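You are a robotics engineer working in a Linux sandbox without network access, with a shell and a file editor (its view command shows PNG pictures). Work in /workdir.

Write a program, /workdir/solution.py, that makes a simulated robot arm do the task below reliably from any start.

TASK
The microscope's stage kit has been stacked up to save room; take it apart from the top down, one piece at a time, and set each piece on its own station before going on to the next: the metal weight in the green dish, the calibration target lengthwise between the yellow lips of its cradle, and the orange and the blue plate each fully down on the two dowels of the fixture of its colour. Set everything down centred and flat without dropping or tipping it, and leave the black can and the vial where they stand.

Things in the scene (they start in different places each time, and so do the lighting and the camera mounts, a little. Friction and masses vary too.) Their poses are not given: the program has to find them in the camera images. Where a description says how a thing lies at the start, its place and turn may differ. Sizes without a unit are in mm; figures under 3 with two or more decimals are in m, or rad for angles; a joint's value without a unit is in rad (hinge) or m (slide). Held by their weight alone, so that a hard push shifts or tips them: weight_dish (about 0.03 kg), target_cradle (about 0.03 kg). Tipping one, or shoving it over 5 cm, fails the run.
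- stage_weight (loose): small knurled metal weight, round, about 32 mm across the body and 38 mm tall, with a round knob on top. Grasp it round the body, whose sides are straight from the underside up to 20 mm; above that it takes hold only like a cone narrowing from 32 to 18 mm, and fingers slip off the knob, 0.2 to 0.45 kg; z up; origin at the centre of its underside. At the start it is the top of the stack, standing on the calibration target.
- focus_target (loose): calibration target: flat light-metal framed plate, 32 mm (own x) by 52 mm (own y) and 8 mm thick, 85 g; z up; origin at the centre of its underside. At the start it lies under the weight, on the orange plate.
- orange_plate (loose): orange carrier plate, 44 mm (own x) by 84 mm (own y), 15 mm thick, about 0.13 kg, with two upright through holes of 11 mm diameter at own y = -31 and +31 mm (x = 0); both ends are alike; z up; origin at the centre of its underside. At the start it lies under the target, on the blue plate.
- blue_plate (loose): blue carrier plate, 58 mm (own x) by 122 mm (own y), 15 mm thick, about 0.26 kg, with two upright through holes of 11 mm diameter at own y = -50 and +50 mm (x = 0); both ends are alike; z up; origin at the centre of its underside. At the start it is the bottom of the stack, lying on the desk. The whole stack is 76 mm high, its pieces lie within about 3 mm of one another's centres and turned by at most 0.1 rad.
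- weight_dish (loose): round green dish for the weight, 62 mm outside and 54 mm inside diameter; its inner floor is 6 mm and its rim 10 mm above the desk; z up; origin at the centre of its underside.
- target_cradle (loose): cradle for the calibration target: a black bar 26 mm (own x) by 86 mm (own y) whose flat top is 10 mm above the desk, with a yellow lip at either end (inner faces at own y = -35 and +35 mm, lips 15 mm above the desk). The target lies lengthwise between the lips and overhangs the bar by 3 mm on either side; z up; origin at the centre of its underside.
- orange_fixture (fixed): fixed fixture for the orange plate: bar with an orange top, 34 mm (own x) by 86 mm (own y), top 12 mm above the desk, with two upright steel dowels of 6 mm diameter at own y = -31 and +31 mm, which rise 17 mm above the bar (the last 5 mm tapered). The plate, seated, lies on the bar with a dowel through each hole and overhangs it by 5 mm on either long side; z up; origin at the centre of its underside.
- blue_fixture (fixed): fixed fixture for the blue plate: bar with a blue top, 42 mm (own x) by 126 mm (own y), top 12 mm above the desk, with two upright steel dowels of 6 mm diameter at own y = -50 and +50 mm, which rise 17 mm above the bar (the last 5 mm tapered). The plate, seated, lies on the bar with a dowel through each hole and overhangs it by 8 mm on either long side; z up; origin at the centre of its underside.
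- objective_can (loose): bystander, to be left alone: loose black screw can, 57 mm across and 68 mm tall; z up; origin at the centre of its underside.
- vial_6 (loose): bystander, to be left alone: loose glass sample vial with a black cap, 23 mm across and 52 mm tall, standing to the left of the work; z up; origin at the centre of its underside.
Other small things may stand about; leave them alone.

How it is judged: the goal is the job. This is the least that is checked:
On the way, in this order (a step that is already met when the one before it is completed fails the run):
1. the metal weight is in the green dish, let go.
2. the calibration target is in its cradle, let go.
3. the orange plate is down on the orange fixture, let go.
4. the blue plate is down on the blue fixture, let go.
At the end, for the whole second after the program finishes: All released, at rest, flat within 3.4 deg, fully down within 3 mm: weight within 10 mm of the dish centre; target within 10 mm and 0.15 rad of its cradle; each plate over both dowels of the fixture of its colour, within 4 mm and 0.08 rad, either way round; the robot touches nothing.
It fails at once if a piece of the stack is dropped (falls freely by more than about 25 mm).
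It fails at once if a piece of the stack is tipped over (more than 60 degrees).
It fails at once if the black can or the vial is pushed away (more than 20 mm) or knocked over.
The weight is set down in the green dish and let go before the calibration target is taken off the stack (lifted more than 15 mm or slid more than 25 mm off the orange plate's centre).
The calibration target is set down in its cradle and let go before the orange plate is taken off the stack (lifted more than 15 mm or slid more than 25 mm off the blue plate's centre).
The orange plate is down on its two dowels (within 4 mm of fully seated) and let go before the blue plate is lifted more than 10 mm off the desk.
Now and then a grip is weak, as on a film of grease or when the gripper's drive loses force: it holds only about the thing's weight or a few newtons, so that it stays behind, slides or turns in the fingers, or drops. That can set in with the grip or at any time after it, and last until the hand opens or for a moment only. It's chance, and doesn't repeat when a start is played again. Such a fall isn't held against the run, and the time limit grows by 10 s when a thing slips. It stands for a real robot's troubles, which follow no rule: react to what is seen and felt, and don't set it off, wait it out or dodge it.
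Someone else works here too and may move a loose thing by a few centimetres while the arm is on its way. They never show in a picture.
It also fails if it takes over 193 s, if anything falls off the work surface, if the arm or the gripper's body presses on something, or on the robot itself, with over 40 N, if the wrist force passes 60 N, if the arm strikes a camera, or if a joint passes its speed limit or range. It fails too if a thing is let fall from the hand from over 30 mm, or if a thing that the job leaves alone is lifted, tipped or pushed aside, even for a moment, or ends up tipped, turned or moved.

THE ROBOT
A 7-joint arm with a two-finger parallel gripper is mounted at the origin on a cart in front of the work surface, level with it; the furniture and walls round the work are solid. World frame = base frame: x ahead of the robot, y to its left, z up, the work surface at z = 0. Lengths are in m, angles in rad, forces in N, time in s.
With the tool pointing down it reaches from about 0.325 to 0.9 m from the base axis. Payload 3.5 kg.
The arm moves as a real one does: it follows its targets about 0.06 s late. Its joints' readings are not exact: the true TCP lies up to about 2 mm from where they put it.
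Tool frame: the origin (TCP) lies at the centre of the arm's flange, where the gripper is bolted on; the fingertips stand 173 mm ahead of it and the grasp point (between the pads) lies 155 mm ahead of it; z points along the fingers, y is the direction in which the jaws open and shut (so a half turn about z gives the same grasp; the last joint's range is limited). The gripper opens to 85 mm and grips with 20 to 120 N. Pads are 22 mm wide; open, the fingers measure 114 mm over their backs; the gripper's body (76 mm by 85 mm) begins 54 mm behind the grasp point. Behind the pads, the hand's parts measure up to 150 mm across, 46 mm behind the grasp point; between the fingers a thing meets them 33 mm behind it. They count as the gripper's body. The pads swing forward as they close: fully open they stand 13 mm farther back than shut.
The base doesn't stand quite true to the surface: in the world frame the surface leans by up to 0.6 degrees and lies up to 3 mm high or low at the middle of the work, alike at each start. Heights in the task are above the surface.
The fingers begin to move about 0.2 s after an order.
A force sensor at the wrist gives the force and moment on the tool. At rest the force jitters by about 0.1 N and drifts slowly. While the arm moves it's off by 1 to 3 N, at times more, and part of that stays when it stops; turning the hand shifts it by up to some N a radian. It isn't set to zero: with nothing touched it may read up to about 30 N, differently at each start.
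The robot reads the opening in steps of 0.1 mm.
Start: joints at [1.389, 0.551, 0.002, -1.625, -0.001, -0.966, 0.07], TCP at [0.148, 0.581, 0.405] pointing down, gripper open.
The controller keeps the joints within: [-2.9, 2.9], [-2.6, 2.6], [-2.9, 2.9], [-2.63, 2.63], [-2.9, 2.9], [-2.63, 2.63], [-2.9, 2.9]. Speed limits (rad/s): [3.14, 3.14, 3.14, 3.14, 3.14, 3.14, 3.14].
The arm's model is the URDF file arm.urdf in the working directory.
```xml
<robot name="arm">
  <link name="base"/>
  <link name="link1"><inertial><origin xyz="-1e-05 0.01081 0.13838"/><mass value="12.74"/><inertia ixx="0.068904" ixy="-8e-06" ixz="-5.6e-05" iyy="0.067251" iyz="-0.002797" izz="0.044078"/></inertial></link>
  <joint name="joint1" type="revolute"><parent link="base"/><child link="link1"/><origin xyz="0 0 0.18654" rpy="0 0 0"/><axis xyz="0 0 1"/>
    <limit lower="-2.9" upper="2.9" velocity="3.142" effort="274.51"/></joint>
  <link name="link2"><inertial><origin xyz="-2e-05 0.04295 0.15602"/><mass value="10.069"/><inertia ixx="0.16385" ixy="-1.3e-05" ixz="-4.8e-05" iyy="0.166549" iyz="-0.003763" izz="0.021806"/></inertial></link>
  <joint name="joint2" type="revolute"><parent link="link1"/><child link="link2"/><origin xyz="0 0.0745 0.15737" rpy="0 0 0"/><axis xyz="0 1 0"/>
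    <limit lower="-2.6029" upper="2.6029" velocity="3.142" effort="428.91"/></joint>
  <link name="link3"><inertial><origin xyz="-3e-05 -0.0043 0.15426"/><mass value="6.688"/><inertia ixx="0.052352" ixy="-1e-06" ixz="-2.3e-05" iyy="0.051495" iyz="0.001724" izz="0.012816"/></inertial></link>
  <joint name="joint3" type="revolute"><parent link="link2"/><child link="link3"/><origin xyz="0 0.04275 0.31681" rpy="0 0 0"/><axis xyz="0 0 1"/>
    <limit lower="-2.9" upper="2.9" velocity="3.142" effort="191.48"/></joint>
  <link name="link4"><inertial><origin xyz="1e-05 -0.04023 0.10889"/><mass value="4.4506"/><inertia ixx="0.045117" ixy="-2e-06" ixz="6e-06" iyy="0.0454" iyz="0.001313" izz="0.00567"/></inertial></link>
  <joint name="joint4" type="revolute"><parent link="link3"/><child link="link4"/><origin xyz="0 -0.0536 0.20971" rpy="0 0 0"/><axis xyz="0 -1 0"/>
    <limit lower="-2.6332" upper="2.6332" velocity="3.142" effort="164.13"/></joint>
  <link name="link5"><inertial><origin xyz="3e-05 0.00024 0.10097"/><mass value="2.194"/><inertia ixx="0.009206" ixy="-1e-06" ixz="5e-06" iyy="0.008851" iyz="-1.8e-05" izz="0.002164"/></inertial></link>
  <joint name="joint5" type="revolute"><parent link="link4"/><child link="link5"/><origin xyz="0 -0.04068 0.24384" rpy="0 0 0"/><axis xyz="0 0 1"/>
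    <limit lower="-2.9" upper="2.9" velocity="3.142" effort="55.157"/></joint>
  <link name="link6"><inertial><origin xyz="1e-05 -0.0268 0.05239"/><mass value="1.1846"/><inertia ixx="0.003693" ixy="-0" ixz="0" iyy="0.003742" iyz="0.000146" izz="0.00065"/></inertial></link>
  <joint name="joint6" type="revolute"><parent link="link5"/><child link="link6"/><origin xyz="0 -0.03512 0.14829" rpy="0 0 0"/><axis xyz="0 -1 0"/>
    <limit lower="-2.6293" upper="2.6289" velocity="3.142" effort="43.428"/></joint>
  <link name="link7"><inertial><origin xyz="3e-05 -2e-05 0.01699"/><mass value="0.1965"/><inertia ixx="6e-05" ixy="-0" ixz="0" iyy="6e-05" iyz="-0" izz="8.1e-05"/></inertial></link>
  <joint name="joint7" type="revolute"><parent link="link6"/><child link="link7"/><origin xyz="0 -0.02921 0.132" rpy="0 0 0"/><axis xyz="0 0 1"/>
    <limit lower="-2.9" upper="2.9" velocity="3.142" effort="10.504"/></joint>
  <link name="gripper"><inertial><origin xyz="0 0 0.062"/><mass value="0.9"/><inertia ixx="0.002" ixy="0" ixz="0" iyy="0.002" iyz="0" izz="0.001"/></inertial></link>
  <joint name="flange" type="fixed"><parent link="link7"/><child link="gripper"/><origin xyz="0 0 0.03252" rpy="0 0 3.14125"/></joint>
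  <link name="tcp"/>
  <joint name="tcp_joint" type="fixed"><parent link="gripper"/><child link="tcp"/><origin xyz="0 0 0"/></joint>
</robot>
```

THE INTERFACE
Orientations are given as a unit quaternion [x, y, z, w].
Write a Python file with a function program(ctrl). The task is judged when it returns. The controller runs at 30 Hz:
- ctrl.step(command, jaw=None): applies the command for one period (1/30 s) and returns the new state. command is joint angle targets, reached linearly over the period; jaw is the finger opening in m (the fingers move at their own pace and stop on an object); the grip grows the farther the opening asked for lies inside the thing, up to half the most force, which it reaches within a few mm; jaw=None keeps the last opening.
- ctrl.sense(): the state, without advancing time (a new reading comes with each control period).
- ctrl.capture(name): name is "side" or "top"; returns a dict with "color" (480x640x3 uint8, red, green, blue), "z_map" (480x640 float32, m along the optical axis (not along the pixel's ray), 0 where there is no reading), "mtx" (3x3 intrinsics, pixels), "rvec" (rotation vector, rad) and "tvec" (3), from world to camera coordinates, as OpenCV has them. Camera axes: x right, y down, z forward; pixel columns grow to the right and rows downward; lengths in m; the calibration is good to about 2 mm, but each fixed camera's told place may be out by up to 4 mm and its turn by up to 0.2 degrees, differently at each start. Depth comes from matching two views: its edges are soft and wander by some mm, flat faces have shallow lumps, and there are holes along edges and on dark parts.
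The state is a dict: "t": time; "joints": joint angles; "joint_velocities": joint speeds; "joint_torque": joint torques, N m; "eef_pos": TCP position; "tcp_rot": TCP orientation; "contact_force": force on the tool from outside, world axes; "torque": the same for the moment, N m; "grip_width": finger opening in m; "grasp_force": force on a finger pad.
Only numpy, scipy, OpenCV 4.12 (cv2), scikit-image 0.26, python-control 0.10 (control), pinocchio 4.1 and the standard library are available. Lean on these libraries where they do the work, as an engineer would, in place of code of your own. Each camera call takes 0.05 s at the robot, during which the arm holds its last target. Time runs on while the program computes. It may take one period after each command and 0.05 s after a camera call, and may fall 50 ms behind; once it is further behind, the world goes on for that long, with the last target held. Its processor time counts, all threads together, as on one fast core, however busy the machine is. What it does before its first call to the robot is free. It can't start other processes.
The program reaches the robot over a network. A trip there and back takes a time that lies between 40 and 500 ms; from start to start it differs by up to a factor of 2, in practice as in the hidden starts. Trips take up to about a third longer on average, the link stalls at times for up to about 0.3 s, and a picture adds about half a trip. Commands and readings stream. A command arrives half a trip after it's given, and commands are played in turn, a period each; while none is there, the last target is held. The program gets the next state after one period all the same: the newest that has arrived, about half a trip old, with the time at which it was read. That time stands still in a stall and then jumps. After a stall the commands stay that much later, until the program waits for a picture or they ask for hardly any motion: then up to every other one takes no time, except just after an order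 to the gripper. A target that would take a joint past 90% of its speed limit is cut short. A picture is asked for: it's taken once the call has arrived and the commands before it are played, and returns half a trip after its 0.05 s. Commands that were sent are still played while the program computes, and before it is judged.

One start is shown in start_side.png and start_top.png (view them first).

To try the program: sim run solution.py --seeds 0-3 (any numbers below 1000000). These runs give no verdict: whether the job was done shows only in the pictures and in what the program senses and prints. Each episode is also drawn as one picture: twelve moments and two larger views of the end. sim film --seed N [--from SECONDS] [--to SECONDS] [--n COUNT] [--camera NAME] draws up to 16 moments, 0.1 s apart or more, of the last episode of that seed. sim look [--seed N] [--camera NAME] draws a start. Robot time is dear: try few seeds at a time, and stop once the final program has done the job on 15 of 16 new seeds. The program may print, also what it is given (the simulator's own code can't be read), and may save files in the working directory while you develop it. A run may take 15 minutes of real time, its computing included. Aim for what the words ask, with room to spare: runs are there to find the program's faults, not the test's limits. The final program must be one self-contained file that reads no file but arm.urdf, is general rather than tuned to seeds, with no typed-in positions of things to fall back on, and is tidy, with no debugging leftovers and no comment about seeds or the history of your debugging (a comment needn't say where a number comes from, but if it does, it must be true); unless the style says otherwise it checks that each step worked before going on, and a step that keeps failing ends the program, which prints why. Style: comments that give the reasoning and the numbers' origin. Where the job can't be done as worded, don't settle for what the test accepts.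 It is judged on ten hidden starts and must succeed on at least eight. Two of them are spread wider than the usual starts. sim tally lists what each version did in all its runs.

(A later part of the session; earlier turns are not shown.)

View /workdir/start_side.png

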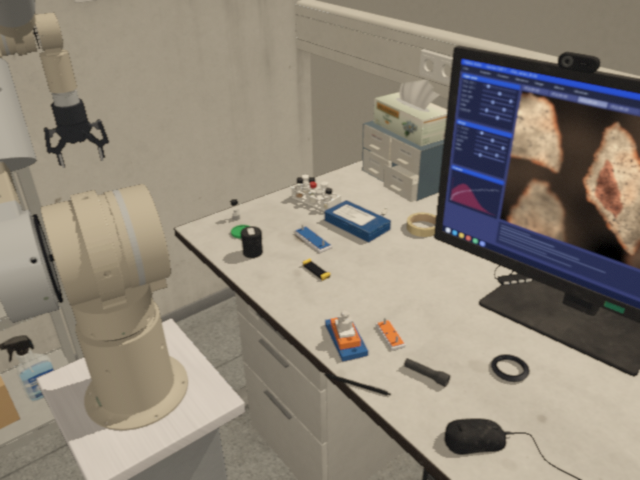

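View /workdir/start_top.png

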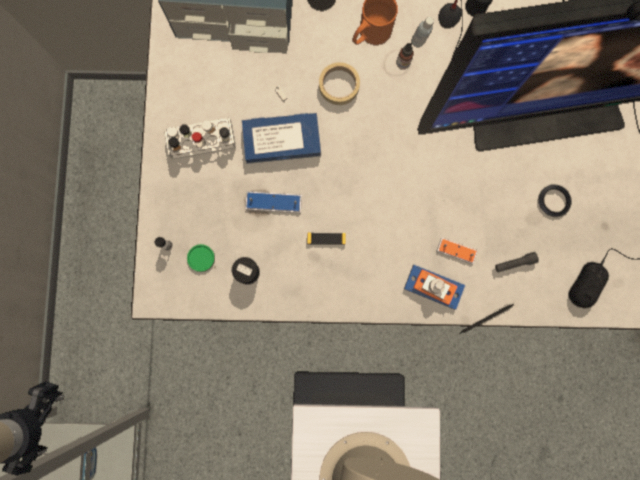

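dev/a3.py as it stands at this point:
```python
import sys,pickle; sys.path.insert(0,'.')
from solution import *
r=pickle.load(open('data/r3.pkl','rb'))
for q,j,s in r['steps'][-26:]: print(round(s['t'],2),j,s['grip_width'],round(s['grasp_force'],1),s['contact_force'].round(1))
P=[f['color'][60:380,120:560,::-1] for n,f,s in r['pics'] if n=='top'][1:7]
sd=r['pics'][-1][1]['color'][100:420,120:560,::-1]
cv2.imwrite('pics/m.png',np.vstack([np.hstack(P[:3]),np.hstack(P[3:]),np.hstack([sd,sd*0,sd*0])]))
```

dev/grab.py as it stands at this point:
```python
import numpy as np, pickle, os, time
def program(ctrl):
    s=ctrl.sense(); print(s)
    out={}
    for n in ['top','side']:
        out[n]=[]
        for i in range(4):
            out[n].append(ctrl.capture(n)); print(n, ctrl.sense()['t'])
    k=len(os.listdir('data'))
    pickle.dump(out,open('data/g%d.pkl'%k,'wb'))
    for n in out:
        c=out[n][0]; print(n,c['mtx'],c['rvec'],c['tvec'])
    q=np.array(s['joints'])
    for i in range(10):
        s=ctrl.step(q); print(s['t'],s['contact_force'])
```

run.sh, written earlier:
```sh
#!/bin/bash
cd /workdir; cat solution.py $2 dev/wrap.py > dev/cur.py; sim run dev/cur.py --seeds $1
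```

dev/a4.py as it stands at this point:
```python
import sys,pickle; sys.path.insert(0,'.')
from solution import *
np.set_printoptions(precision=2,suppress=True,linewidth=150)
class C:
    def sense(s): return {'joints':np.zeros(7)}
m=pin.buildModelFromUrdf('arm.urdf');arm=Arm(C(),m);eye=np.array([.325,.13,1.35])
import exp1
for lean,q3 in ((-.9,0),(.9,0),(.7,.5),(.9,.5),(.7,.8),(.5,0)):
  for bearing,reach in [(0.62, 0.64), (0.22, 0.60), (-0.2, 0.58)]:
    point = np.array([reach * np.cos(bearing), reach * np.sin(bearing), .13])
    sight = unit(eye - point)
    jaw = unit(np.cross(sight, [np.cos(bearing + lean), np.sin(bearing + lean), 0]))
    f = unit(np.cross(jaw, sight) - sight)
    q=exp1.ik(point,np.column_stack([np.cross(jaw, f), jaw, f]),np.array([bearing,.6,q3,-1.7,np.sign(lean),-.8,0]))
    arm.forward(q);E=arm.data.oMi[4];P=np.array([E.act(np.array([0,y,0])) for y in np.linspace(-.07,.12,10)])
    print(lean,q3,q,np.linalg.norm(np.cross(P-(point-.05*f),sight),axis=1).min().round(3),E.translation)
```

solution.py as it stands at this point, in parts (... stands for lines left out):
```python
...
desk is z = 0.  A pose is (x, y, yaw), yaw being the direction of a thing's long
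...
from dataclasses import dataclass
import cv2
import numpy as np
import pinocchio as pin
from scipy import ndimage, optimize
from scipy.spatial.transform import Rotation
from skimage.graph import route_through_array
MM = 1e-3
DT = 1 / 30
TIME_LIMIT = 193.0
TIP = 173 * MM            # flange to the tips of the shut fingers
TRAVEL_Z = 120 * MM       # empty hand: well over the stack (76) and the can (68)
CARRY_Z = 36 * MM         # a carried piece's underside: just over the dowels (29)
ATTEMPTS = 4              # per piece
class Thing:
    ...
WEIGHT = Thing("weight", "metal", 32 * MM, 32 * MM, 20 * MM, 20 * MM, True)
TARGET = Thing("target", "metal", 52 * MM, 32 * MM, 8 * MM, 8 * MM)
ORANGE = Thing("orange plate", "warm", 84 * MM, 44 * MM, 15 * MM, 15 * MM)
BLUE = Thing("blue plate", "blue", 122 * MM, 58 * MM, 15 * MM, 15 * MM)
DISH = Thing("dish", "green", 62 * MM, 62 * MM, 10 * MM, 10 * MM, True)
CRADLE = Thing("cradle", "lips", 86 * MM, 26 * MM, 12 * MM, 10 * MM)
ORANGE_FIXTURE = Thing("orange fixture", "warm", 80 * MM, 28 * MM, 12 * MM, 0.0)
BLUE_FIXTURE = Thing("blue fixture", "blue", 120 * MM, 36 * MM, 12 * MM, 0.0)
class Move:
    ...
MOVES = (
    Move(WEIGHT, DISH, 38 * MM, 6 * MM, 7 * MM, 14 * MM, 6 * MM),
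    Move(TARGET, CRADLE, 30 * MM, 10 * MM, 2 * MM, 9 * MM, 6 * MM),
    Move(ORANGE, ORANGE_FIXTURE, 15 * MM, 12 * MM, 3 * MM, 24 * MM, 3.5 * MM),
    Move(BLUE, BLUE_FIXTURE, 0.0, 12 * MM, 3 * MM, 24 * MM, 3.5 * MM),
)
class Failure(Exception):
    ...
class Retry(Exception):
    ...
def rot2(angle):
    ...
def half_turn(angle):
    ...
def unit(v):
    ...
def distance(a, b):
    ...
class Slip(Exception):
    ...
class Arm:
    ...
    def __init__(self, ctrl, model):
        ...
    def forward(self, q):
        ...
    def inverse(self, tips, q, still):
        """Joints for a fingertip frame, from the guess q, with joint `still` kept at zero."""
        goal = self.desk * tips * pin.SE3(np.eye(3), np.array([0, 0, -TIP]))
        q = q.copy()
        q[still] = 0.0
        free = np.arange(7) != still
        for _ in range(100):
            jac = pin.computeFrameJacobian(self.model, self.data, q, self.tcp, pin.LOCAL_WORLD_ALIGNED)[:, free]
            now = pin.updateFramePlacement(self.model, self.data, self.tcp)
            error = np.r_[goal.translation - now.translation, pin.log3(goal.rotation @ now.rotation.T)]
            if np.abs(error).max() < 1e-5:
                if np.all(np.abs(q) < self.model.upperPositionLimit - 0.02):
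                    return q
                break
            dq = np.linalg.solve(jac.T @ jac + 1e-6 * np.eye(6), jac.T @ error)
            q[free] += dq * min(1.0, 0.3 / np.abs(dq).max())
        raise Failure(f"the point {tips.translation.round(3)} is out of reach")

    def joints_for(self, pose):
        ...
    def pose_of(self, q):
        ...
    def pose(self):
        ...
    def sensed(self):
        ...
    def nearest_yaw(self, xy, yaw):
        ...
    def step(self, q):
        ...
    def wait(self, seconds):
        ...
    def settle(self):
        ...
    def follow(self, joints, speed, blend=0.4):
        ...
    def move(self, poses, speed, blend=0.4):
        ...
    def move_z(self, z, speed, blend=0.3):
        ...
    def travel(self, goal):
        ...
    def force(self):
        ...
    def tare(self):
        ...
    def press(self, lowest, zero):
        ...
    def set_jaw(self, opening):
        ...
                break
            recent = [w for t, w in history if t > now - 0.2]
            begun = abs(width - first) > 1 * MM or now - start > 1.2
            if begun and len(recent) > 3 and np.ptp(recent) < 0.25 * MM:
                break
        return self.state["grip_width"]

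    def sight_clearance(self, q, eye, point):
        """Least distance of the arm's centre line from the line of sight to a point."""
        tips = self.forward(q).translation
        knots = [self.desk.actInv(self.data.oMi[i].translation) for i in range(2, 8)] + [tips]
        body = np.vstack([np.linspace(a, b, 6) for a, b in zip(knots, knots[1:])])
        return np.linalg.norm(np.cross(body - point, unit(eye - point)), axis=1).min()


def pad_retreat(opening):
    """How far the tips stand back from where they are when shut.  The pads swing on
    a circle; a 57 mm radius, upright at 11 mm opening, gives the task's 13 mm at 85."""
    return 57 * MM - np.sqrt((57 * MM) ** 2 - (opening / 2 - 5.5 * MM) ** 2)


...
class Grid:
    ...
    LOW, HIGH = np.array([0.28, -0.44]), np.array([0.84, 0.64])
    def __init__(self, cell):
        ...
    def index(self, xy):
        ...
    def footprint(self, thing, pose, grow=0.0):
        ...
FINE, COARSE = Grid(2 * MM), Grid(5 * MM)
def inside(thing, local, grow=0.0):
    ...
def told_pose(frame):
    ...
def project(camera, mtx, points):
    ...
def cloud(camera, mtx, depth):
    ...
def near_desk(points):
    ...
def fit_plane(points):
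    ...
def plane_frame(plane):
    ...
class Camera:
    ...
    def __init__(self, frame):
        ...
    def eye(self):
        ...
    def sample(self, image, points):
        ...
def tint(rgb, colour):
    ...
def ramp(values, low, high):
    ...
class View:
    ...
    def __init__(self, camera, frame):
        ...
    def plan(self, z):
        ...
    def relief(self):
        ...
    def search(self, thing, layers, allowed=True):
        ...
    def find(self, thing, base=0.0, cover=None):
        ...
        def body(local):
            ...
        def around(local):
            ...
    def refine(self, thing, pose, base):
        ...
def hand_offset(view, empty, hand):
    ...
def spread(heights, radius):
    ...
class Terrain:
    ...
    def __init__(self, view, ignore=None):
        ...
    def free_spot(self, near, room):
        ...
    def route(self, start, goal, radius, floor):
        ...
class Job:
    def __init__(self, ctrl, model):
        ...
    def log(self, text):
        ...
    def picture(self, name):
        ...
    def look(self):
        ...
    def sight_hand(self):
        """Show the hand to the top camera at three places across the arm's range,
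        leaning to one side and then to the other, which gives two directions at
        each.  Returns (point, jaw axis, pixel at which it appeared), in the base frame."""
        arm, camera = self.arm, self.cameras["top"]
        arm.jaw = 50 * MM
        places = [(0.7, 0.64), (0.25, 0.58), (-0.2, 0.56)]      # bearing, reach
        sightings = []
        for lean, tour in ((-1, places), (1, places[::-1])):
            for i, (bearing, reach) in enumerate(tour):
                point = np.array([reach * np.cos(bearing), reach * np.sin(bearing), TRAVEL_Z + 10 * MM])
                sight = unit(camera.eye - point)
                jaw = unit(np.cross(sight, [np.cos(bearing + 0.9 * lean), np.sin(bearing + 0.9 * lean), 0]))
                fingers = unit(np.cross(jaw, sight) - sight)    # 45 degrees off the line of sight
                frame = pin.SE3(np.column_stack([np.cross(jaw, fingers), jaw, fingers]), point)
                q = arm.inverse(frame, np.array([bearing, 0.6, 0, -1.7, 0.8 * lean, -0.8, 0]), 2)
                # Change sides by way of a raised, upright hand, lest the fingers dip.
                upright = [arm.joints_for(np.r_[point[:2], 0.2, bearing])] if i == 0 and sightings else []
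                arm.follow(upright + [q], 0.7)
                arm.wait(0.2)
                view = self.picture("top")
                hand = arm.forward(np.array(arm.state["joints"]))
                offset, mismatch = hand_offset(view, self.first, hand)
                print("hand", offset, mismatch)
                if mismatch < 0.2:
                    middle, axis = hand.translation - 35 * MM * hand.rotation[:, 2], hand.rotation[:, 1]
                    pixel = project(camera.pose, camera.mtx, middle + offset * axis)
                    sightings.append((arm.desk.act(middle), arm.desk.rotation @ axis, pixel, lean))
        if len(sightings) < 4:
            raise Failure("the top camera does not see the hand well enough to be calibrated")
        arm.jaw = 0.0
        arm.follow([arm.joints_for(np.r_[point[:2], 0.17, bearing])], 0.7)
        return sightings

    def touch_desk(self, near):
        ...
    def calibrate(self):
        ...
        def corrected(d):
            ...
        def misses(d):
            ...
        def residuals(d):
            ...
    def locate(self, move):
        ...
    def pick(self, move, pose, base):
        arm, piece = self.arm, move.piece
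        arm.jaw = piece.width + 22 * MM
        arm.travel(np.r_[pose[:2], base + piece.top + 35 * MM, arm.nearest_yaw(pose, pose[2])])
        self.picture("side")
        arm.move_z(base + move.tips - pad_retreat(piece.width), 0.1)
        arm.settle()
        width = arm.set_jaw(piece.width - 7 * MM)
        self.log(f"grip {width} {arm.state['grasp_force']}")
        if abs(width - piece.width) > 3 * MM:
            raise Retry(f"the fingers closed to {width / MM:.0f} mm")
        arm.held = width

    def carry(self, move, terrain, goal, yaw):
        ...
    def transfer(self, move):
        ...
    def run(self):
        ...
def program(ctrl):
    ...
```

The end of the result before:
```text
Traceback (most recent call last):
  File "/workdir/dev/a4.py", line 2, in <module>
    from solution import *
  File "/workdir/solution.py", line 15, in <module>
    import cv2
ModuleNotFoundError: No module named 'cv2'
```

```bash
cd /workdir; python dev/a4.py
```

```text
-0.9 0 [ 0.88  0.77  0.   -2.25 -2.08 -0.84  0.16] 0.153 [0.18 0.32 0.72]
-0.9 0 [ 0.57  0.79  0.   -2.3  -1.96 -0.94  0.11] 0.119 [0.28 0.25 0.71]
-0.9 0 [ 0.22  0.85  0.   -2.33 -1.89 -1.06  0.14] 0.07 [0.37 0.15 0.69]
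0.9 0 [ 0.14  0.83  0.   -1.9   1.57 -0.93  0.32] 0.065 [0.38 0.12 0.7 ]
0.9 0 [-0.25  0.75  0.   -2.01  1.6  -0.82  0.25] 0.049 [ 0.36 -0.03  0.73]
0.9 0 [-0.66  0.7   0.   -2.11  1.72 -0.74  0.07] 0.062 [ 0.31 -0.16  0.75]
0.7 0.5 [-0.23  0.82  0.5  -2.13  1.86 -0.59  0.03] 0.128 [ 0.41 -0.02  0.69]
0.7 0.5 [-0.64  0.75  0.5  -2.26  2.04 -0.54 -0.18] 0.171 [ 0.35 -0.17  0.71]
0.7 0.5 [-1.07  0.74  0.5  -2.37  2.31 -0.57 -0.54] 0.223 [ 0.24 -0.29  0.71]
0.9 0.5 [-0.2   0.8   0.5  -2.01  1.45 -0.6   0.32] 0.117 [ 0.4  -0.01  0.69]
0.9 0.5 [-0.6   0.71  0.5  -2.12  1.54 -0.51  0.22] 0.152 [ 0.34 -0.15  0.72]
0.9 0.5 [-1.03  0.68  0.5  -2.22  1.78 -0.45 -0.08] 0.194 [ 0.24 -0.26  0.74]
0.7 0.8 [-0.44  0.9   0.8  -2.2   2.02 -0.39 -0.22] 0.233 [ 0.43 -0.11  0.64]
0.7 0.8 [-0.87  0.85  0.8  -2.35  2.38 -0.39 -0.62] 0.284 [ 0.33 -0.27  0.66]
0.7 0.8 [-1.28  0.85  0.8  -2.48  2.72 -0.52 -1.04] 0.33 [ 0.2  -0.38  0.66]
0.5 0 [ 0.15  0.83  0.   -2.15  2.12 -0.94  0.1 ] 0.054 [0.37 0.12 0.7 ]
0.5 0 [-0.25  0.77  0.   -2.26  2.21 -0.88 -0.06] 0.036 [ 0.37 -0.03  0.72]
0.5 0 [-0.66  0.77  0.   -2.36  2.36 -0.93 -0.29] 0.074 [ 0.33 -0.17  0.72]
```

```bash
cd /workdir; python - <<'E'
s=open('solution.py').read()
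s=s.replace('''with joint `still` kept at zero."""''','''with joint `still` left as guessed."""''').replace("        q[still] = 0.0\n","")
s=s.replace("[(0.7, 0.64), (0.25, 0.58), (-0.2, 0.56)]","[(0.62, 0.64), (0.22, 0.60), (-0.2, 0.58)]")
s=s.replace("                q = arm.inverse(frame, np.array([bearing, 0.6, 0, -1.7, 0.8 * lean, -0.8, 0]), 2)","""                # Joint 3 swings the bulky elbow out of the line of sight.
                q = arm.inverse(frame, np.array([bearing - 0.5 * lean, 0.7, 0.1 + 0.3 * lean, -2.0, 1.5 * lean, -0.7, 0]), 2)""")
s=s.replace("abs(width - piece.width) > 3 * MM","abs(width + 2.5 * MM - piece.width) > 3 * MM")
a=s.index("    def sight_clearance");b=s.index("def pad_retreat");s=s[:a].rstrip()+"\n\n\n"+s[b:]
open('solution.py','w').write(s)
E
time dev/run.sh 0-1
```

```text
seed 0: ran (44.65 s, 1.78 s of it while the program computed)
  peaks (forces smoothed over 0.04 s; joint_speed as a share of its limit): {'wrist_N': 20.1, 'joint_speed': 0.64}
  printed:
    hand 0.002 0.029362455
    hand 0.002 0.019419564
    hand 0.0022500000000000003 0.044505123
    hand -0.0025 0.05493559
    hand -0.004 0.019747378
    hand -0.00575 0.01567984
    cal [ 0.0005 -0.003  -0.0042  0.0015 -0.0001  0.0047] [ 0.7  -0.32 -0.41 -0.2   0.06 -0.4 ] [-5.29083886e-06 -2.71510627e-06 -4.23579923e-03] [-0.00619529 -0.00317925  0.99997576]
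      18.0 s  weight [ 0.53749996 -0.161829    2.21299125] -> [0.56376398 0.36523833 0.        ]
      22.4 s  grip 0.028704 59.914938713906736
      31.4 s  contact [-2.20355548 -0.12376187 12.74784053] at 0.0
      34.1 s  target [ 0.53751401 -0.16187333  2.21162185] -> [0.45949245 0.39996726 1.22392614]
      38.3 s  grip 0.029807999999999998 59.736489057540894
      39.0 s  slip
    record 5
seed 1: ran (84.91 s, 2.4 s of it while the program computed)
  peaks (forces smoothed over 0.04 s; joint_speed as a share of its limit): {'wrist_N': 18.33, 'joint_speed': 0.64}
  printed:
    hand 0.00425 0.01768584
    hand 0.002 0.0056321793
    hand 0.0 0.0058341543
    hand 0.0045000000000000005 0.025138073
    hand 0.00275 0.01905358
    hand 0.00075 0.042823106
    cal [-0.0022  0.0006 -0.0041 -0.0003 -0.0014  0.003 ] [ 0.29 -0.36 -0.13  0.31 -0.21 -0.24] [ 1.60986563e-05  6.36996890e-06 -4.90666696e-03] [-0.00719419 -0.00284662  0.99997007]
      20.5 s  weight [0.65238144 0.04418566 1.80639341] -> [0.51480288 0.34567463 0.        ]
      25.0 s  grip 0.028704 59.854812424164265
      33.2 s  contact [-1.64147977  0.03156541  9.58515812] at 0.4
      36.3 s  target [0.65218063 0.0440679  1.80370664] -> [0.54226415 0.24238212 1.59951952]
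      40.8 s  grip 0.029807999999999998 59.62365210056305
      47.0 s  contact [-1.14786151  0.75427067  8.98925816] at 0.5
      50.2 s  orange plate [0.64974976 0.04447729 1.78937423] -> [ 0.5765441  -0.1198306   1.50705331]
      54.4 s  grip 0.042366 62.815096378326416
      63.3 s  contact [ 0.33682579 -0.16615494  4.68174052] at -0.4
      66.9 s  blue plate [0.64981839 0.04299987 1.78706499] -> [0.45783263 0.12970806 1.88771387]
      71.0 s  grip 0.056304 68.96359205245972
      80.2 s  contact [-2.68117778  2.07134598 20.92534458] at 0.8
    record 6
seed 0 drawn, picture: /workdir/pics/film_7_0.png
seed 1 drawn, picture: /workdir/pics/film_7_1.png
2 run

real	1m44.643s
user	0m0.033s
sys	0m0.010s
```

View /workdir/pics/film_7_1.png

```bash
cd /workdir; cat > dev/a3.py <<'E'
import sys,pickle; sys.path.insert(0,'.')
from solution import *
r=pickle.load(open(f'data/r{sys.argv[1]}.pkl','rb'));t0,t1=map(float,sys.argv[2:4]);k=int(sys.argv[4]) if len(sys.argv)>4 else 1
class C:
    def sense(s): return {'joints':np.zeros(7)}
arm=Arm(C(),pin.buildModelFromUrdf('arm.urdf'));arm.desk=pin.SE3(r['job'][1])
np.set_printoptions(precision=1,suppress=True,linewidth=150)
for q,j,s in r['steps'][::k]:
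    if t0<s['t']<t1: print(round(s['t'],2),arm.pose_of(q)[:3]*1e3,arm.pose_of(s['joints'])[:3]*1e3,round(j*1e3,1),round(s['grip_width']*1e3,1),round(s['grasp_force'],1),s['contact_force'],(s['torque']*100))
E
python dev/a3.py 5 37.9 39.4; cat > dev/a5.py <<'E'
import sys,pickle; sys.path.insert(0,'.')
from solution import *
T=[]
for k in (5,6):
  r=pickle.load(open(f'data/r{k}.pkl','rb'));P=[f for n,f,s in r['pics'] if n=='top'];c=Camera(P[0]);c.pose=pin.SE3(r['job'][0])
  pts={5:[(7,.5375,-.1618),(7,.564,.365),(8,.5375,-.1618),(8,.46,.4)],6:[(7,.652,.044),(7,.515,.3457),(8,.542,.2424),(8,.652,.044),(9,.652,.044),(9,.5765,-.12),(10,.458,.13),(10,.5765,-.12)]}[k]
  for i,x,y in pts:
    u,v=project(c.pose,c.mtx,np.array([x,y,.02])).astype(int)
    T.append(cv2.resize(P[i]['color'][v-33:v+33,u-33:u+33,::-1],None,fx=6,fy=6,interpolation=cv2.INTER_CUBIC))
cv2.imwrite('pics/m.png',np.vstack([np.hstack(T[i:i+4]) for i in (0,4,8)]))
E
python dev/a5.py
```

View /workdir/pics/m.png

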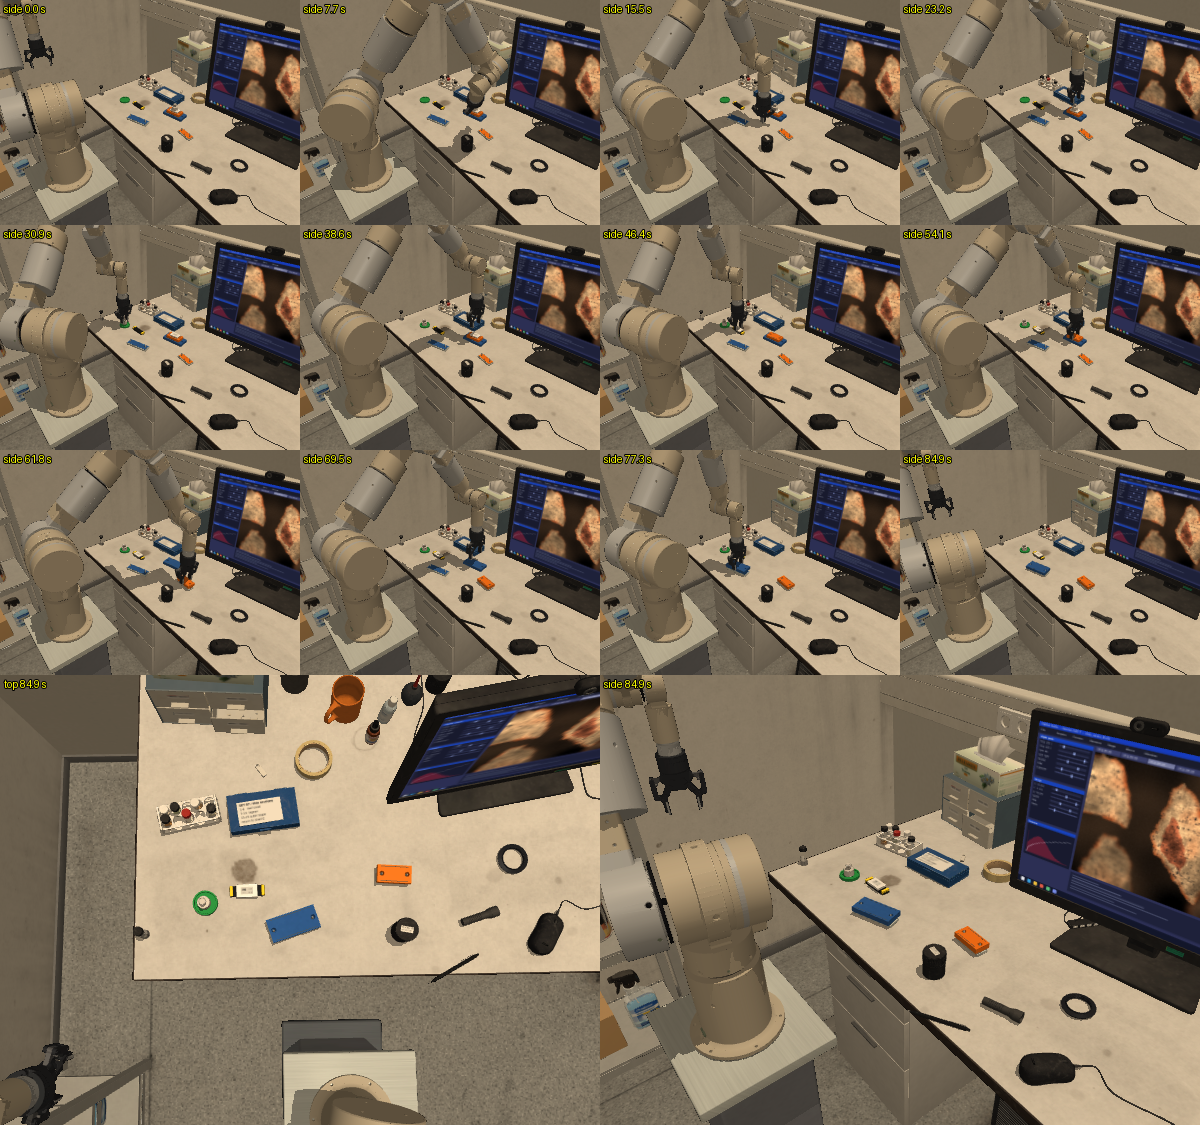

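```text
37.92 [ 537.5 -161.9   31. ] [ 537.7 -162.    31.3] 25.0 54.0 0.0 [  8.7  10.1 -25.1] [25.8 -4.5  6.6]
37.95 [ 537.5 -161.9   31. ] [ 537.7 -162.    31.3] 25.0 54.0 0.0 [  8.9  10.1 -25.1] [24.9 -4.7  7.8]
37.98 [ 537.5 -161.9   31. ] [ 537.7 -162.    31.3] 25.0 51.6 0.0 [  8.9  10.  -25.3] [25.2 -5.9  6.8]
38.01 [ 537.5 -161.9   31. ] [ 537.7 -162.    31.3] 25.0 46.9 0.0 [  8.9  10.2 -25.3] [26.  -4.8  6.8]
38.04 [ 537.5 -161.9   31. ] [ 537.7 -162.    31.3] 25.0 42.0 0.0 [  8.7  10.2 -25.2] [25.  -4.3  5.9]
38.08 [ 537.5 -161.9   31. ] [ 537.7 -162.    31.3] 25.0 37.0 0.0 [  8.8  10.2 -25.2] [25.8 -5.5  6.5]
38.11 [ 537.5 -161.9   31. ] [ 537.7 -162.    31.3] 25.0 32.0 0.9 [  9.2   9.9 -24.4] [8.7 8.4 4.9]
38.14 [ 537.5 -161.9   31. ] [ 538.4 -162.2   31.8] 25.0 29.8 59.5 [ 10.6  10.2 -25.3] [ 19.  -29.9   6.8]
38.17 [ 537.5 -161.9   31. ] [ 538.3 -162.1   31.8] 25.0 29.8 59.3 [  8.7   9.9 -25. ] [26.  -5.6  7.4]
38.21 [ 537.5 -161.9   31. ] [ 538.3 -162.1   31.7] 25.0 29.8 59.5 [  8.7   9.9 -22.9] [25.   8.4  7.1]
38.25 [ 537.5 -161.9   31. ] [ 538.1 -162.1   31.7] 25.0 29.8 59.5 [  8.8   9.8 -23.1] [ 25.3 -10.4   6.6]
38.27 [ 537.5 -161.9   31. ] [ 538.1 -162.1   31.7] 25.0 29.8 59.7 [  9.1  10.1 -22.6] [27.3 -3.9  5.8]
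38.32 [ 537.5 -161.9   31. ] [ 538.1 -162.1   31.7] 25.0 29.8 59.7 [  9.1  10.2 -21.9] [25.9 -2.   6.3]
38.34 [ 537.5 -161.9   31.1] [ 538.1 -162.1   31.7] 25.0 29.8 59.7 [  9.2   9.9 -22.3] [23.6 -3.1  5.4]
38.38 [ 537.5 -161.9   31.3] [ 538.  -162.    31.5] 25.0 31.3 19.4 [  9.1   9.6 -25.8] [24.5 -6.4  5.8]
38.41 [ 537.5 -161.9   31.9] [ 537.8 -161.9   31.3] 25.0 31.7 7.2 [  9.    9.8 -24.8] [24.5 -8.3  7. ]
38.44 [ 537.5 -161.9   33. ] [ 537.8 -161.9   31.4] 25.0 31.7 6.0 [  9.4   9.9 -25.7] [26.4 -5.9  6.3]
38.48 [ 537.5 -161.9   34.5] [ 537.9 -162.    31.5] 25.0 31.7 5.5 [  9.1   9.9 -25.5] [24.6 -4.7  5.4]
38.51 [ 537.5 -161.9   36.5] [ 538.  -162.    31.6] 25.0 31.7 5.4 [  9.    9.8 -25. ] [23.  -5.3  7.4]
38.54 [ 537.5 -161.9   38.5] [ 538.  -162.    31.5] 25.0 31.9 5.1 [  9.2   9.8 -24.9] [22.3 -5.5  6.9]
38.58 [ 537.5 -161.9   40.3] [ 537.9 -162.    31.6] 25.0 31.9 5.0 [  9.2  10.1 -26.2] [24.3 -9.9  6.9]
38.62 [ 537.5 -161.9   41.6] [ 537.6 -161.9   32. ] 25.0 31.9 4.9 [  8.9  10.1 -26.5] [23.8 -8.   5.6]
38.64 [ 537.5 -161.9   42.5] [ 537.2 -161.8   32.6] 25.0 31.9 4.7 [  8.8  10.8 -26.7] [27.5 -7.2  6.1]
38.67 [ 537.5 -161.9   42.9] [ 536.8 -161.7   33.9] 25.0 31.7 4.1 [  9.   10.7 -27.2] [28.3 -5.6  6.8]
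38.72 [ 537.5 -161.9   43. ] [ 536.6 -161.8   36.4] 25.0 31.7 2.3 [  9.1  10.2 -26.4] [27.9 -7.1  5.6]
38.74 [ 537.5 -161.9   43. ] [ 536.7 -161.8   38.2] 25.0 30.2 0.0 [  8.7  10.9 -25.5] [26.3 -4.5  5.7]
38.77 [ 537.5 -161.9   43. ] [ 537.1 -162.    40.6] 25.0 25.8 0.0 [  9.6  10.5 -25. ] [24.2 -1.9  5.1]
38.81 [ 537.4 -162.    43. ] [ 537.7 -162.1   42.7] 25.0 25.1 0.0 [  9.1  10.3 -24.9] [24.6 -6.3  5. ]
38.85 [ 537.2 -162.2   42.9] [ 538.4 -162.2   44.2] 25.0 25.0 0.0 [  9.2  10.  -24.6] [25.5 -6.5  6.6]
38.88 [ 537.1 -162.4   42.9] [ 538.5 -162.2   44.6] 25.0 25.0 0.0 [  8.9  10.3 -24.6] [25.8 -7.8  5.3]
38.91 [ 536.9 -162.6   42.9] [ 538.4 -162.2   44.6] 25.0 25.0 0.0 [  9.2  10.  -24.9] [25.7 -7.5  6.3]
38.95 [ 536.8 -162.7   42.8] [ 538.  -162.1   44.2] 25.0 25.0 0.0 [  9.3  10.8 -25.6] [27.1 -3.7  7.1]
38.98 [ 536.8 -162.7   42.8] [ 537.8 -162.1   43.9] 25.0 25.0 0.0 [  9.   10.9 -25.5] [27.  -3.5  5.7]
39.02 [ 536.8 -162.7   42.8] [ 537.8 -162.2   43.8] 25.0 25.0 0.0 [  9.2  10.6 -25.3] [26.8 -5.5  6.3]
39.04 [ 536.8 -162.7   42.8] [ 537.8 -162.3   43.7] 25.0 25.0 0.0 [  9.3  10.7 -25.5] [27.2 -7.4  6.4]
39.08 [ 536.8 -162.7   42.8] [ 537.4 -162.6   43.4] 25.0 25.0 0.0 [  8.7  10.9 -25.5] [27.1 -5.9  6.7]
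39.12 [ 536.8 -162.7   42.8] [ 537.1 -162.8   43.3] 25.0 25.0 0.0 [  8.8  10.8 -25.6] [26.9 -3.7  6.8]
39.14 [ 536.8 -162.7   42.8] [ 536.9 -163.    43.2] 25.0 25.0 0.0 [  8.7  10.7 -25.4] [27.9 -5.   5.8]
39.18 [ 536.8 -162.7   42.8] [ 536.7 -163.1   43.1] 25.0 25.0 0.0 [  8.4  10.6 -25.3] [26.2 -3.3  7.6]
39.21 [ 536.8 -162.7   42.8] [ 536.7 -163.    43. ] 25.0 25.0 0.0 [  8.6  10.7 -25.4] [26.8 -5.8  6.6]
39.24 [ 536.8 -162.7   42.8] [ 536.7 -162.9   43. ] 25.0 25.0 0.0 [  8.6  10.8 -25.4] [28.2 -5.3  5.8]
39.28 [ 536.8 -162.7   42.8] [ 536.7 -162.8   43. ] 25.0 25.0 0.0 [  8.8  10.6 -25.3] [28.4 -5.5  5.7]
39.31 [ 536.8 -162.7   42.8] [ 536.7 -162.9   43. ] 25.0 25.0 0.0 [  8.9  10.6 -25.4] [27.8 -6.   6.3]
39.34 [ 536.8 -162.7   42.8] [ 536.7 -163.    43. ] 25.0 25.0 0.0 [  8.8  10.6 -25.2] [27.5 -5.6  7. ]
39.38 [ 536.8 -162.7   42.8] [ 536.7 -163.    42.9] 25.0 25.0 0.0 [  8.9  10.5 -25.3] [27.5 -4.7  6.9]
```

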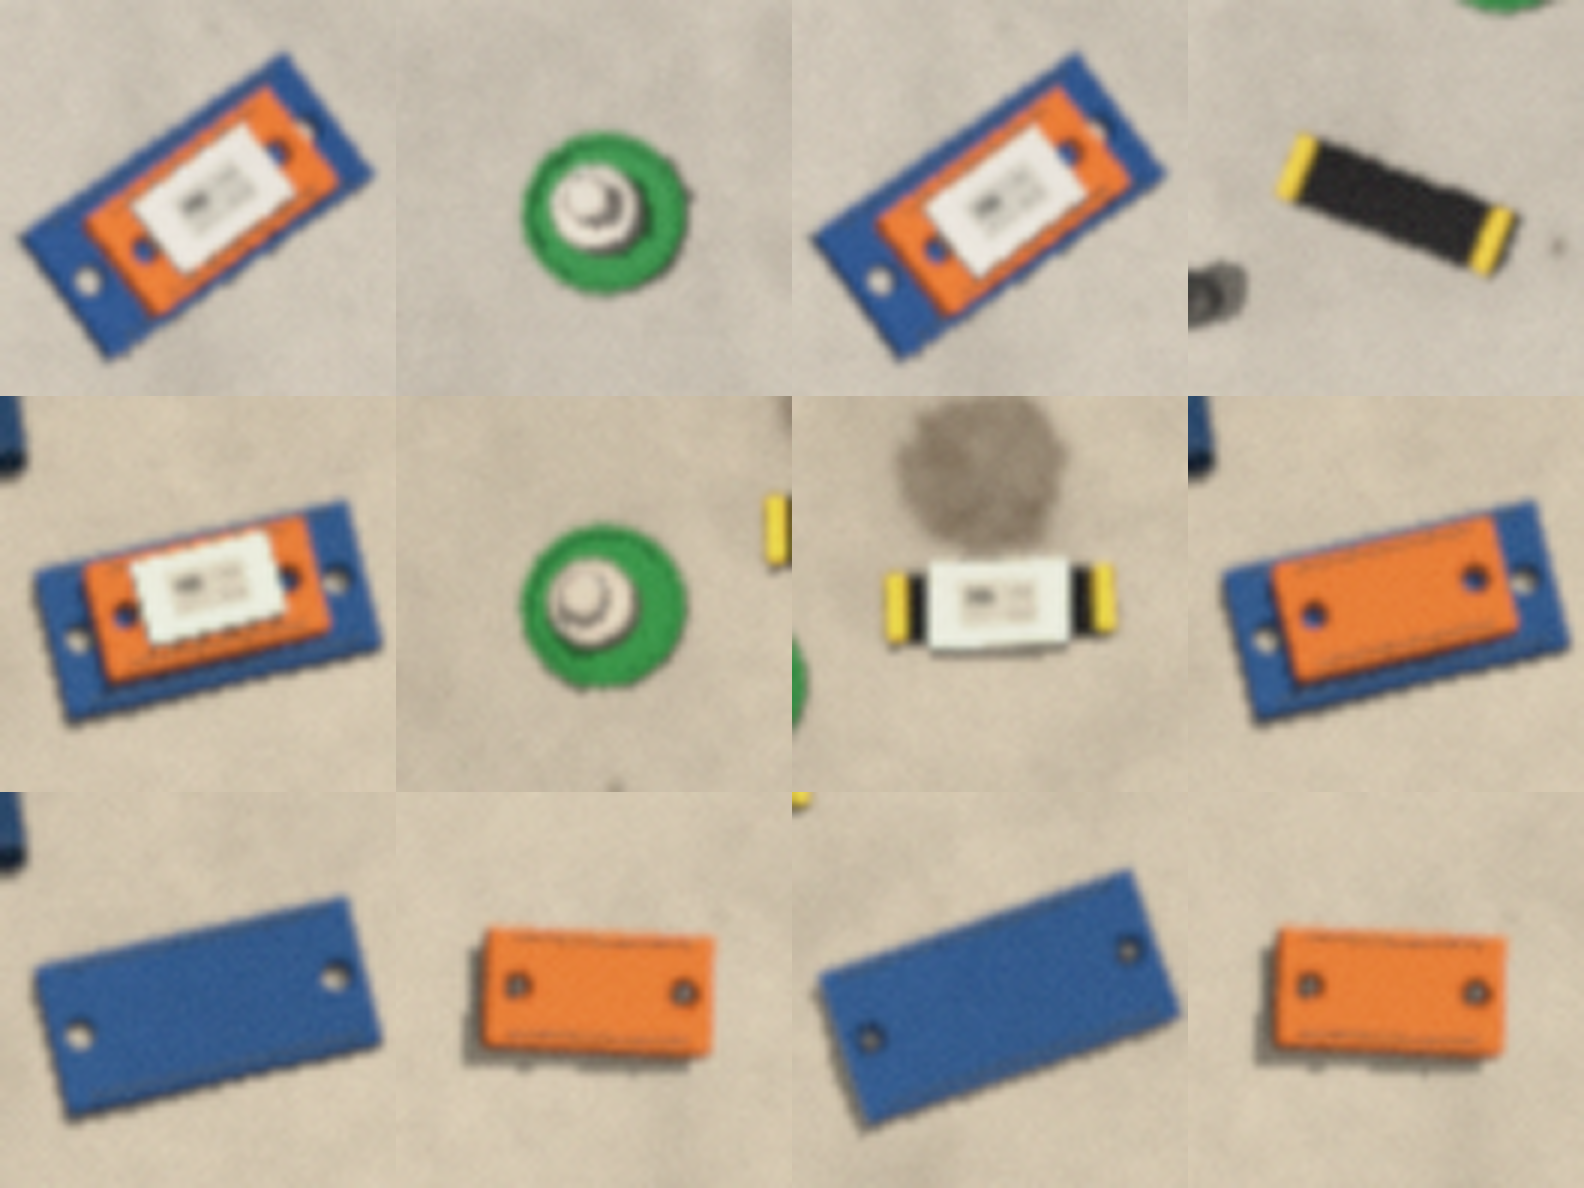

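```bash
cd /workdir; cat > dev/grab.py <<'E'
import pickle, os
def program(ctrl):
    k=len(os.listdir('snap'));pickle.dump({n:[ctrl.capture(n)] for n in ('top','side')},open('snap/s%02d.pkl'%k,'wb'))
E
mkdir -p snap; sim run dev/grab.py --seeds 2-17 | grep -c ran; cp data/g0.pkl snap/s20.pkl; cp data/g1.pkl snap/s21.pkl
cat > dev/t1.py <<'E'
import sys,pickle,time,glob; sys.path.insert(0,'.')
from solution import *
np.set_printoptions(precision=1,suppress=True,linewidth=200)
for fn in sorted(glob.glob('snap/*')):
    d=pickle.load(open(fn,'rb'));v=View(Camera(d['top'][0]),d['top'][0]);s=View(Camera(d['side'][0]),d['side'][0]);o=[];sc=[];P=[]
    for a in ((BLUE,0,ORANGE),(ORANGE,.015,TARGET),(DISH,),(CRADLE,),(ORANGE_FIXTURE,),(BLUE_FIXTURE,)):
        p=v.find(*a);sc.append(round(float(v.score),2));P.append(p)
        if len(a)==1:
          try: q=s.find(*a);e=q-p;e[2]=half_turn(e[2]);o.append(f'{e*[1e3,1e3,100]} {s.score:.2f}')
          except Failure: o.append('fail')
    t=v.refine(TARGET,P[1],.03)
    print(fn[5:8],sc,(P[1]-P[0])[:2]*1e3,(t-P[1])[:2]*1e3,'\n      ',*o)
E
python dev/t1.py; python dev/a3.py 6 39.2 40.6 1
```

```text
16
s00 [0.77, 0.77, 0.99, 0.94, 0.95, 0.96] [-2.5  0.3] [ 2. -2.] 
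       [2.  3.6 0. ] 0.84 [-2.1  2.1  0.6] 0.78 [2.3 0.9 0.4] 0.94 [0.9 3.  0.7] 0.94
s01 [0.8, 0.9, 0.99, 0.96, 0.96, 0.9] [-0.8 -0. ] [-0.1 -1.4] 
       [ 0.3 -7.7  0. ] 0.93 [ -1.9 -11.7  -0.3] 0.80 [-0.1 -9.4 -0.4] 0.88 [-0.2 -8.7 -0.2] 0.82
s02 [0.64, 0.78, 0.99, 0.95, 0.96, 0.94] [ 1.6 -1. ] [ 1.4 -0.1] 
       [-3.9 -0.6  0. ] 0.90 [-6.5 -3.1 -0.2] 0.77 [-4.7 -1.5  0.5] 0.93 [-4.7 -1.5  0.1] 0.91
s03 [0.75, 0.73, 0.99, 0.91, 0.92, 0.94] [-1.6 -0.7] [3.  0.1] 
       [-2.1 -8.8  0. ] 0.76 [-4.1 -9.6  0.3] 0.78 [-2.6 -7.   0.3] 0.93 [-2.3 -7.   0.4] 0.90
s20 [0.68, 0.88, 0.99, 0.94, 0.97, 0.93] [-1.2 -1.5] [-0.2  1.2] 
       [-4.1  3.   0. ] 0.80 [-6.5 -0.7  1. ] 0.80 [-2.3  3.2  0.1] 0.95 [-3.1  3.6  0.5] 0.89
s21 [0.72, 0.78, 0.98, 0.96, 0.95, 0.93] [0.  1.5] [ 2.5 -0.3] 
       [ 4.6 -9.   0. ] 0.77 [  3.1 -12.1  -0.6] 0.80 [  4.2 -10.5   0. ] 0.92 [ 4.1 -9.5 -0.4] 0.90
39.21 [652.2  44.1  59.7] [653.4  45.9  76.1] 54.0 54.0 0.0 [  2.8 -13.3  -6.3] [-17.4   0.3  -6.4]
39.24 [652.2  44.1  56.3] [653.3  45.9  76.1] 54.0 54.0 0.0 [  2.7 -13.2  -6.4] [-17.1   1.2  -6. ]
39.26 [652.2  44.1  53. ] [653.3  45.9  76.1] 54.0 54.0 0.0 [  2.8 -13.1  -6.3] [-17.3   2.1  -6. ]
39.31 [652.2  44.1  49.7] [653.5  45.7  75.9] 54.0 54.0 0.0 [  2.2 -13.2  -6. ] [-17.9   3.5  -6.4]
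39.34 [652.2  44.1  46.3] [653.9  45.6  75.4] 54.0 54.0 0.0 [  2.5 -12.8  -5.8] [-17.9   0.7  -7.7]
39.37 [652.2  44.1  43. ] [654.2  45.5  74.6] 54.0 54.0 0.0 [  2.6 -13.   -5.5] [-16.5   1.3  -6.1]
39.41 [652.2  44.1  39.8] [654.6  45.5  72.1] 54.0 54.0 0.0 [  2.3 -12.9  -6. ] [-16.5   0.9  -5.1]
39.44 [652.2  44.1  37. ] [654.7  45.5  69.1] 54.0 54.0 0.0 [  2.5 -12.8  -6.1] [-16.9  -1.9  -4.5]
39.47 [652.2  44.1  34.6] [654.5  45.5  66.3] 54.0 54.0 0.0 [  3.  -11.6  -6.2] [-17.    0.7  -6.9]
39.5 [652.2  44.1  32.9] [653.9  45.5  62.2] 54.0 54.0 0.0 [  3.  -12.9  -6.2] [-16.7   1.   -5.9]
39.54 [652.2  44.1  31.8] [652.9  45.4  56.7] 54.0 54.0 0.0 [  2.8 -13.2  -6.3] [-17.3   2.4  -5.8]
39.58 [652.2  44.1  31.3] [652.3  45.2  52.5] 54.0 54.0 0.0 [  2.6 -13.8  -7.5] [-17.5   0.   -6.3]
39.61 [652.2  44.1  31.1] [651.9  45.   48.5] 54.0 54.0 0.0 [  3.7 -13.4  -6.2] [-17.6   1.6  -7.6]
39.64 [652.2  44.1  31. ] [651.7  44.8  44.8] 54.0 54.0 0.0 [  3.5 -13.4  -6.3] [-16.9   1.6  -6.4]
39.67 [652.2  44.1  31. ] [651.7  44.7  42.2] 54.0 54.0 0.0 [  3.1 -13.5  -6.9] [-18.1   1.4  -6. ]
39.71 [652.2  44.1  31. ] [651.8  44.6  38.2] 54.0 54.0 0.0 [  2.3 -12.9  -6.8] [-17.3   0.7  -7.4]
39.73 [652.2  44.1  31. ] [651.7  44.6  35.9] 54.0 54.0 0.0 [  2.9 -12.3  -6.4] [-18.5   0.4  -6.7]
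39.77 [652.2  44.1  31. ] [651.4  44.5  32.7] 54.0 54.0 0.0 [  2.8 -12.7  -6.1] [-16.1   1.3  -6.4]
39.81 [652.2  44.1  31. ] [651.1  44.4  30.8] 54.0 54.0 0.0 [  2.9 -12.8  -7. ] [-16.7  -0.3  -5.1]
39.84 [652.2  44.1  31. ] [650.9  44.3  29.8] 54.0 54.0 0.0 [  2.1 -13.2  -7.3] [-16.8   3.8  -5.8]
39.85 [652.2  44.1  31. ] [651.   44.3  29.7] 54.0 54.0 0.0 [  2.  -13.4  -7.3] [-18.1   3.3  -4.2]
39.85 [652.2  44.1  31. ] [651.   44.3  29.7] 54.0 54.0 0.0 [  2.  -13.4  -7.3] [-18.1   3.3  -4.2]
39.85 [652.2  44.1  31. ] [651.   44.3  29.7] 54.0 54.0 0.0 [  2.  -13.4  -7.3] [-18.1   3.3  -4.2]
39.98 [652.2  44.1  31. ] [652.   44.   30.5] 54.0 54.0 0.0 [  2.8 -13.8  -6.3] [-17.2   0.7  -6.3]
40.01 [652.2  44.1  31. ] [652.   44.   30.7] 25.0 54.0 0.0 [  2.4 -13.6  -6.8] [-18.1   1.7  -6.3]
40.04 [652.2  44.1  31. ] [652.1  44.   30.9] 25.0 54.0 0.0 [  2.8 -14.   -6.8] [-17.1   1.   -5.6]
40.08 [652.2  44.1  31. ] [652.3  44.   31.1] 25.0 54.0 0.0 [  2.6 -13.7  -6.5] [-18.1   1.5  -7.1]
40.11 [652.2  44.1  31. ] [652.3  44.   31.2] 25.0 54.0 0.0 [  2.5 -13.6  -6.4] [-17.6  -0.1  -5.9]
40.14 [652.2  44.1  31. ] [652.3  44.   31.2] 25.0 54.0 0.0 [  2.7 -13.4  -6.5] [-17.3   1.6  -7.1]
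40.17 [652.2  44.1  31. ] [652.3  44.   31.2] 25.0 54.0 0.0 [  2.7 -13.4  -6.3] [-17.1   1.7  -8.2]
40.21 [652.2  44.1  31. ] [652.3  44.   31.2] 25.0 54.0 0.0 [  2.6 -13.4  -6.3] [-17.    0.9  -5.5]
40.23 [652.2  44.1  31. ] [652.3  44.   31.2] 25.0 54.0 0.0 [  2.7 -13.3  -6.3] [-17.3  -0.   -6.4]
40.27 [652.2  44.1  31. ] [652.3  44.   31.2] 25.0 54.0 0.0 [  2.9 -13.5  -6.4] [-18.1   2.2  -7.9]
40.3 [652.2  44.1  31. ] [652.3  44.   31.2] 25.0 54.0 0.0 [  2.7 -13.6  -6.5] [-18.4  -0.   -5.4]
40.34 [652.2  44.1  31. ] [652.3  44.   31.2] 25.0 54.0 0.0 [  2.7 -13.5  -6.4] [-17.4   1.   -6.4]
40.38 [652.2  44.1  31. ] [652.3  44.   31.2] 25.0 54.0 0.0 [  2.7 -13.5  -6.3] [-16.8   1.6  -6. ]
40.41 [652.2  44.1  31. ] [652.3  44.   31.2] 25.0 54.0 0.0 [  2.7 -13.6  -6.4] [-16.7   0.5  -6.6]
40.43 [652.2  44.1  31. ] [652.3  44.   31.2] 25.0 52.6 0.0 [  2.8 -13.5  -6.5] [-16.5   0.6  -6.4]
40.48 [652.2  44.1  31. ] [652.3  44.   31.2] 25.0 46.9 0.0 [  2.6 -13.5  -6.4] [-18.4   1.1  -7.4]
40.51 [652.2  44.1  31. ] [652.3  44.   31.2] 25.0 42.0 0.0 [  2.7 -13.4  -6.6] [-18.5   1.1  -6. ]
40.53 [652.2  44.1  31. ] [652.3  44.   31.2] 25.0 38.2 0.0 [  2.6 -13.4  -6.5] [-18.5   0.4  -5.6]
40.58 [652.2  44.1  31. ] [652.3  44.   31.2] 25.0 32.0 0.4 [  2.3 -13.6  -6.2] [-16.3  -5.5  -6.1]
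```

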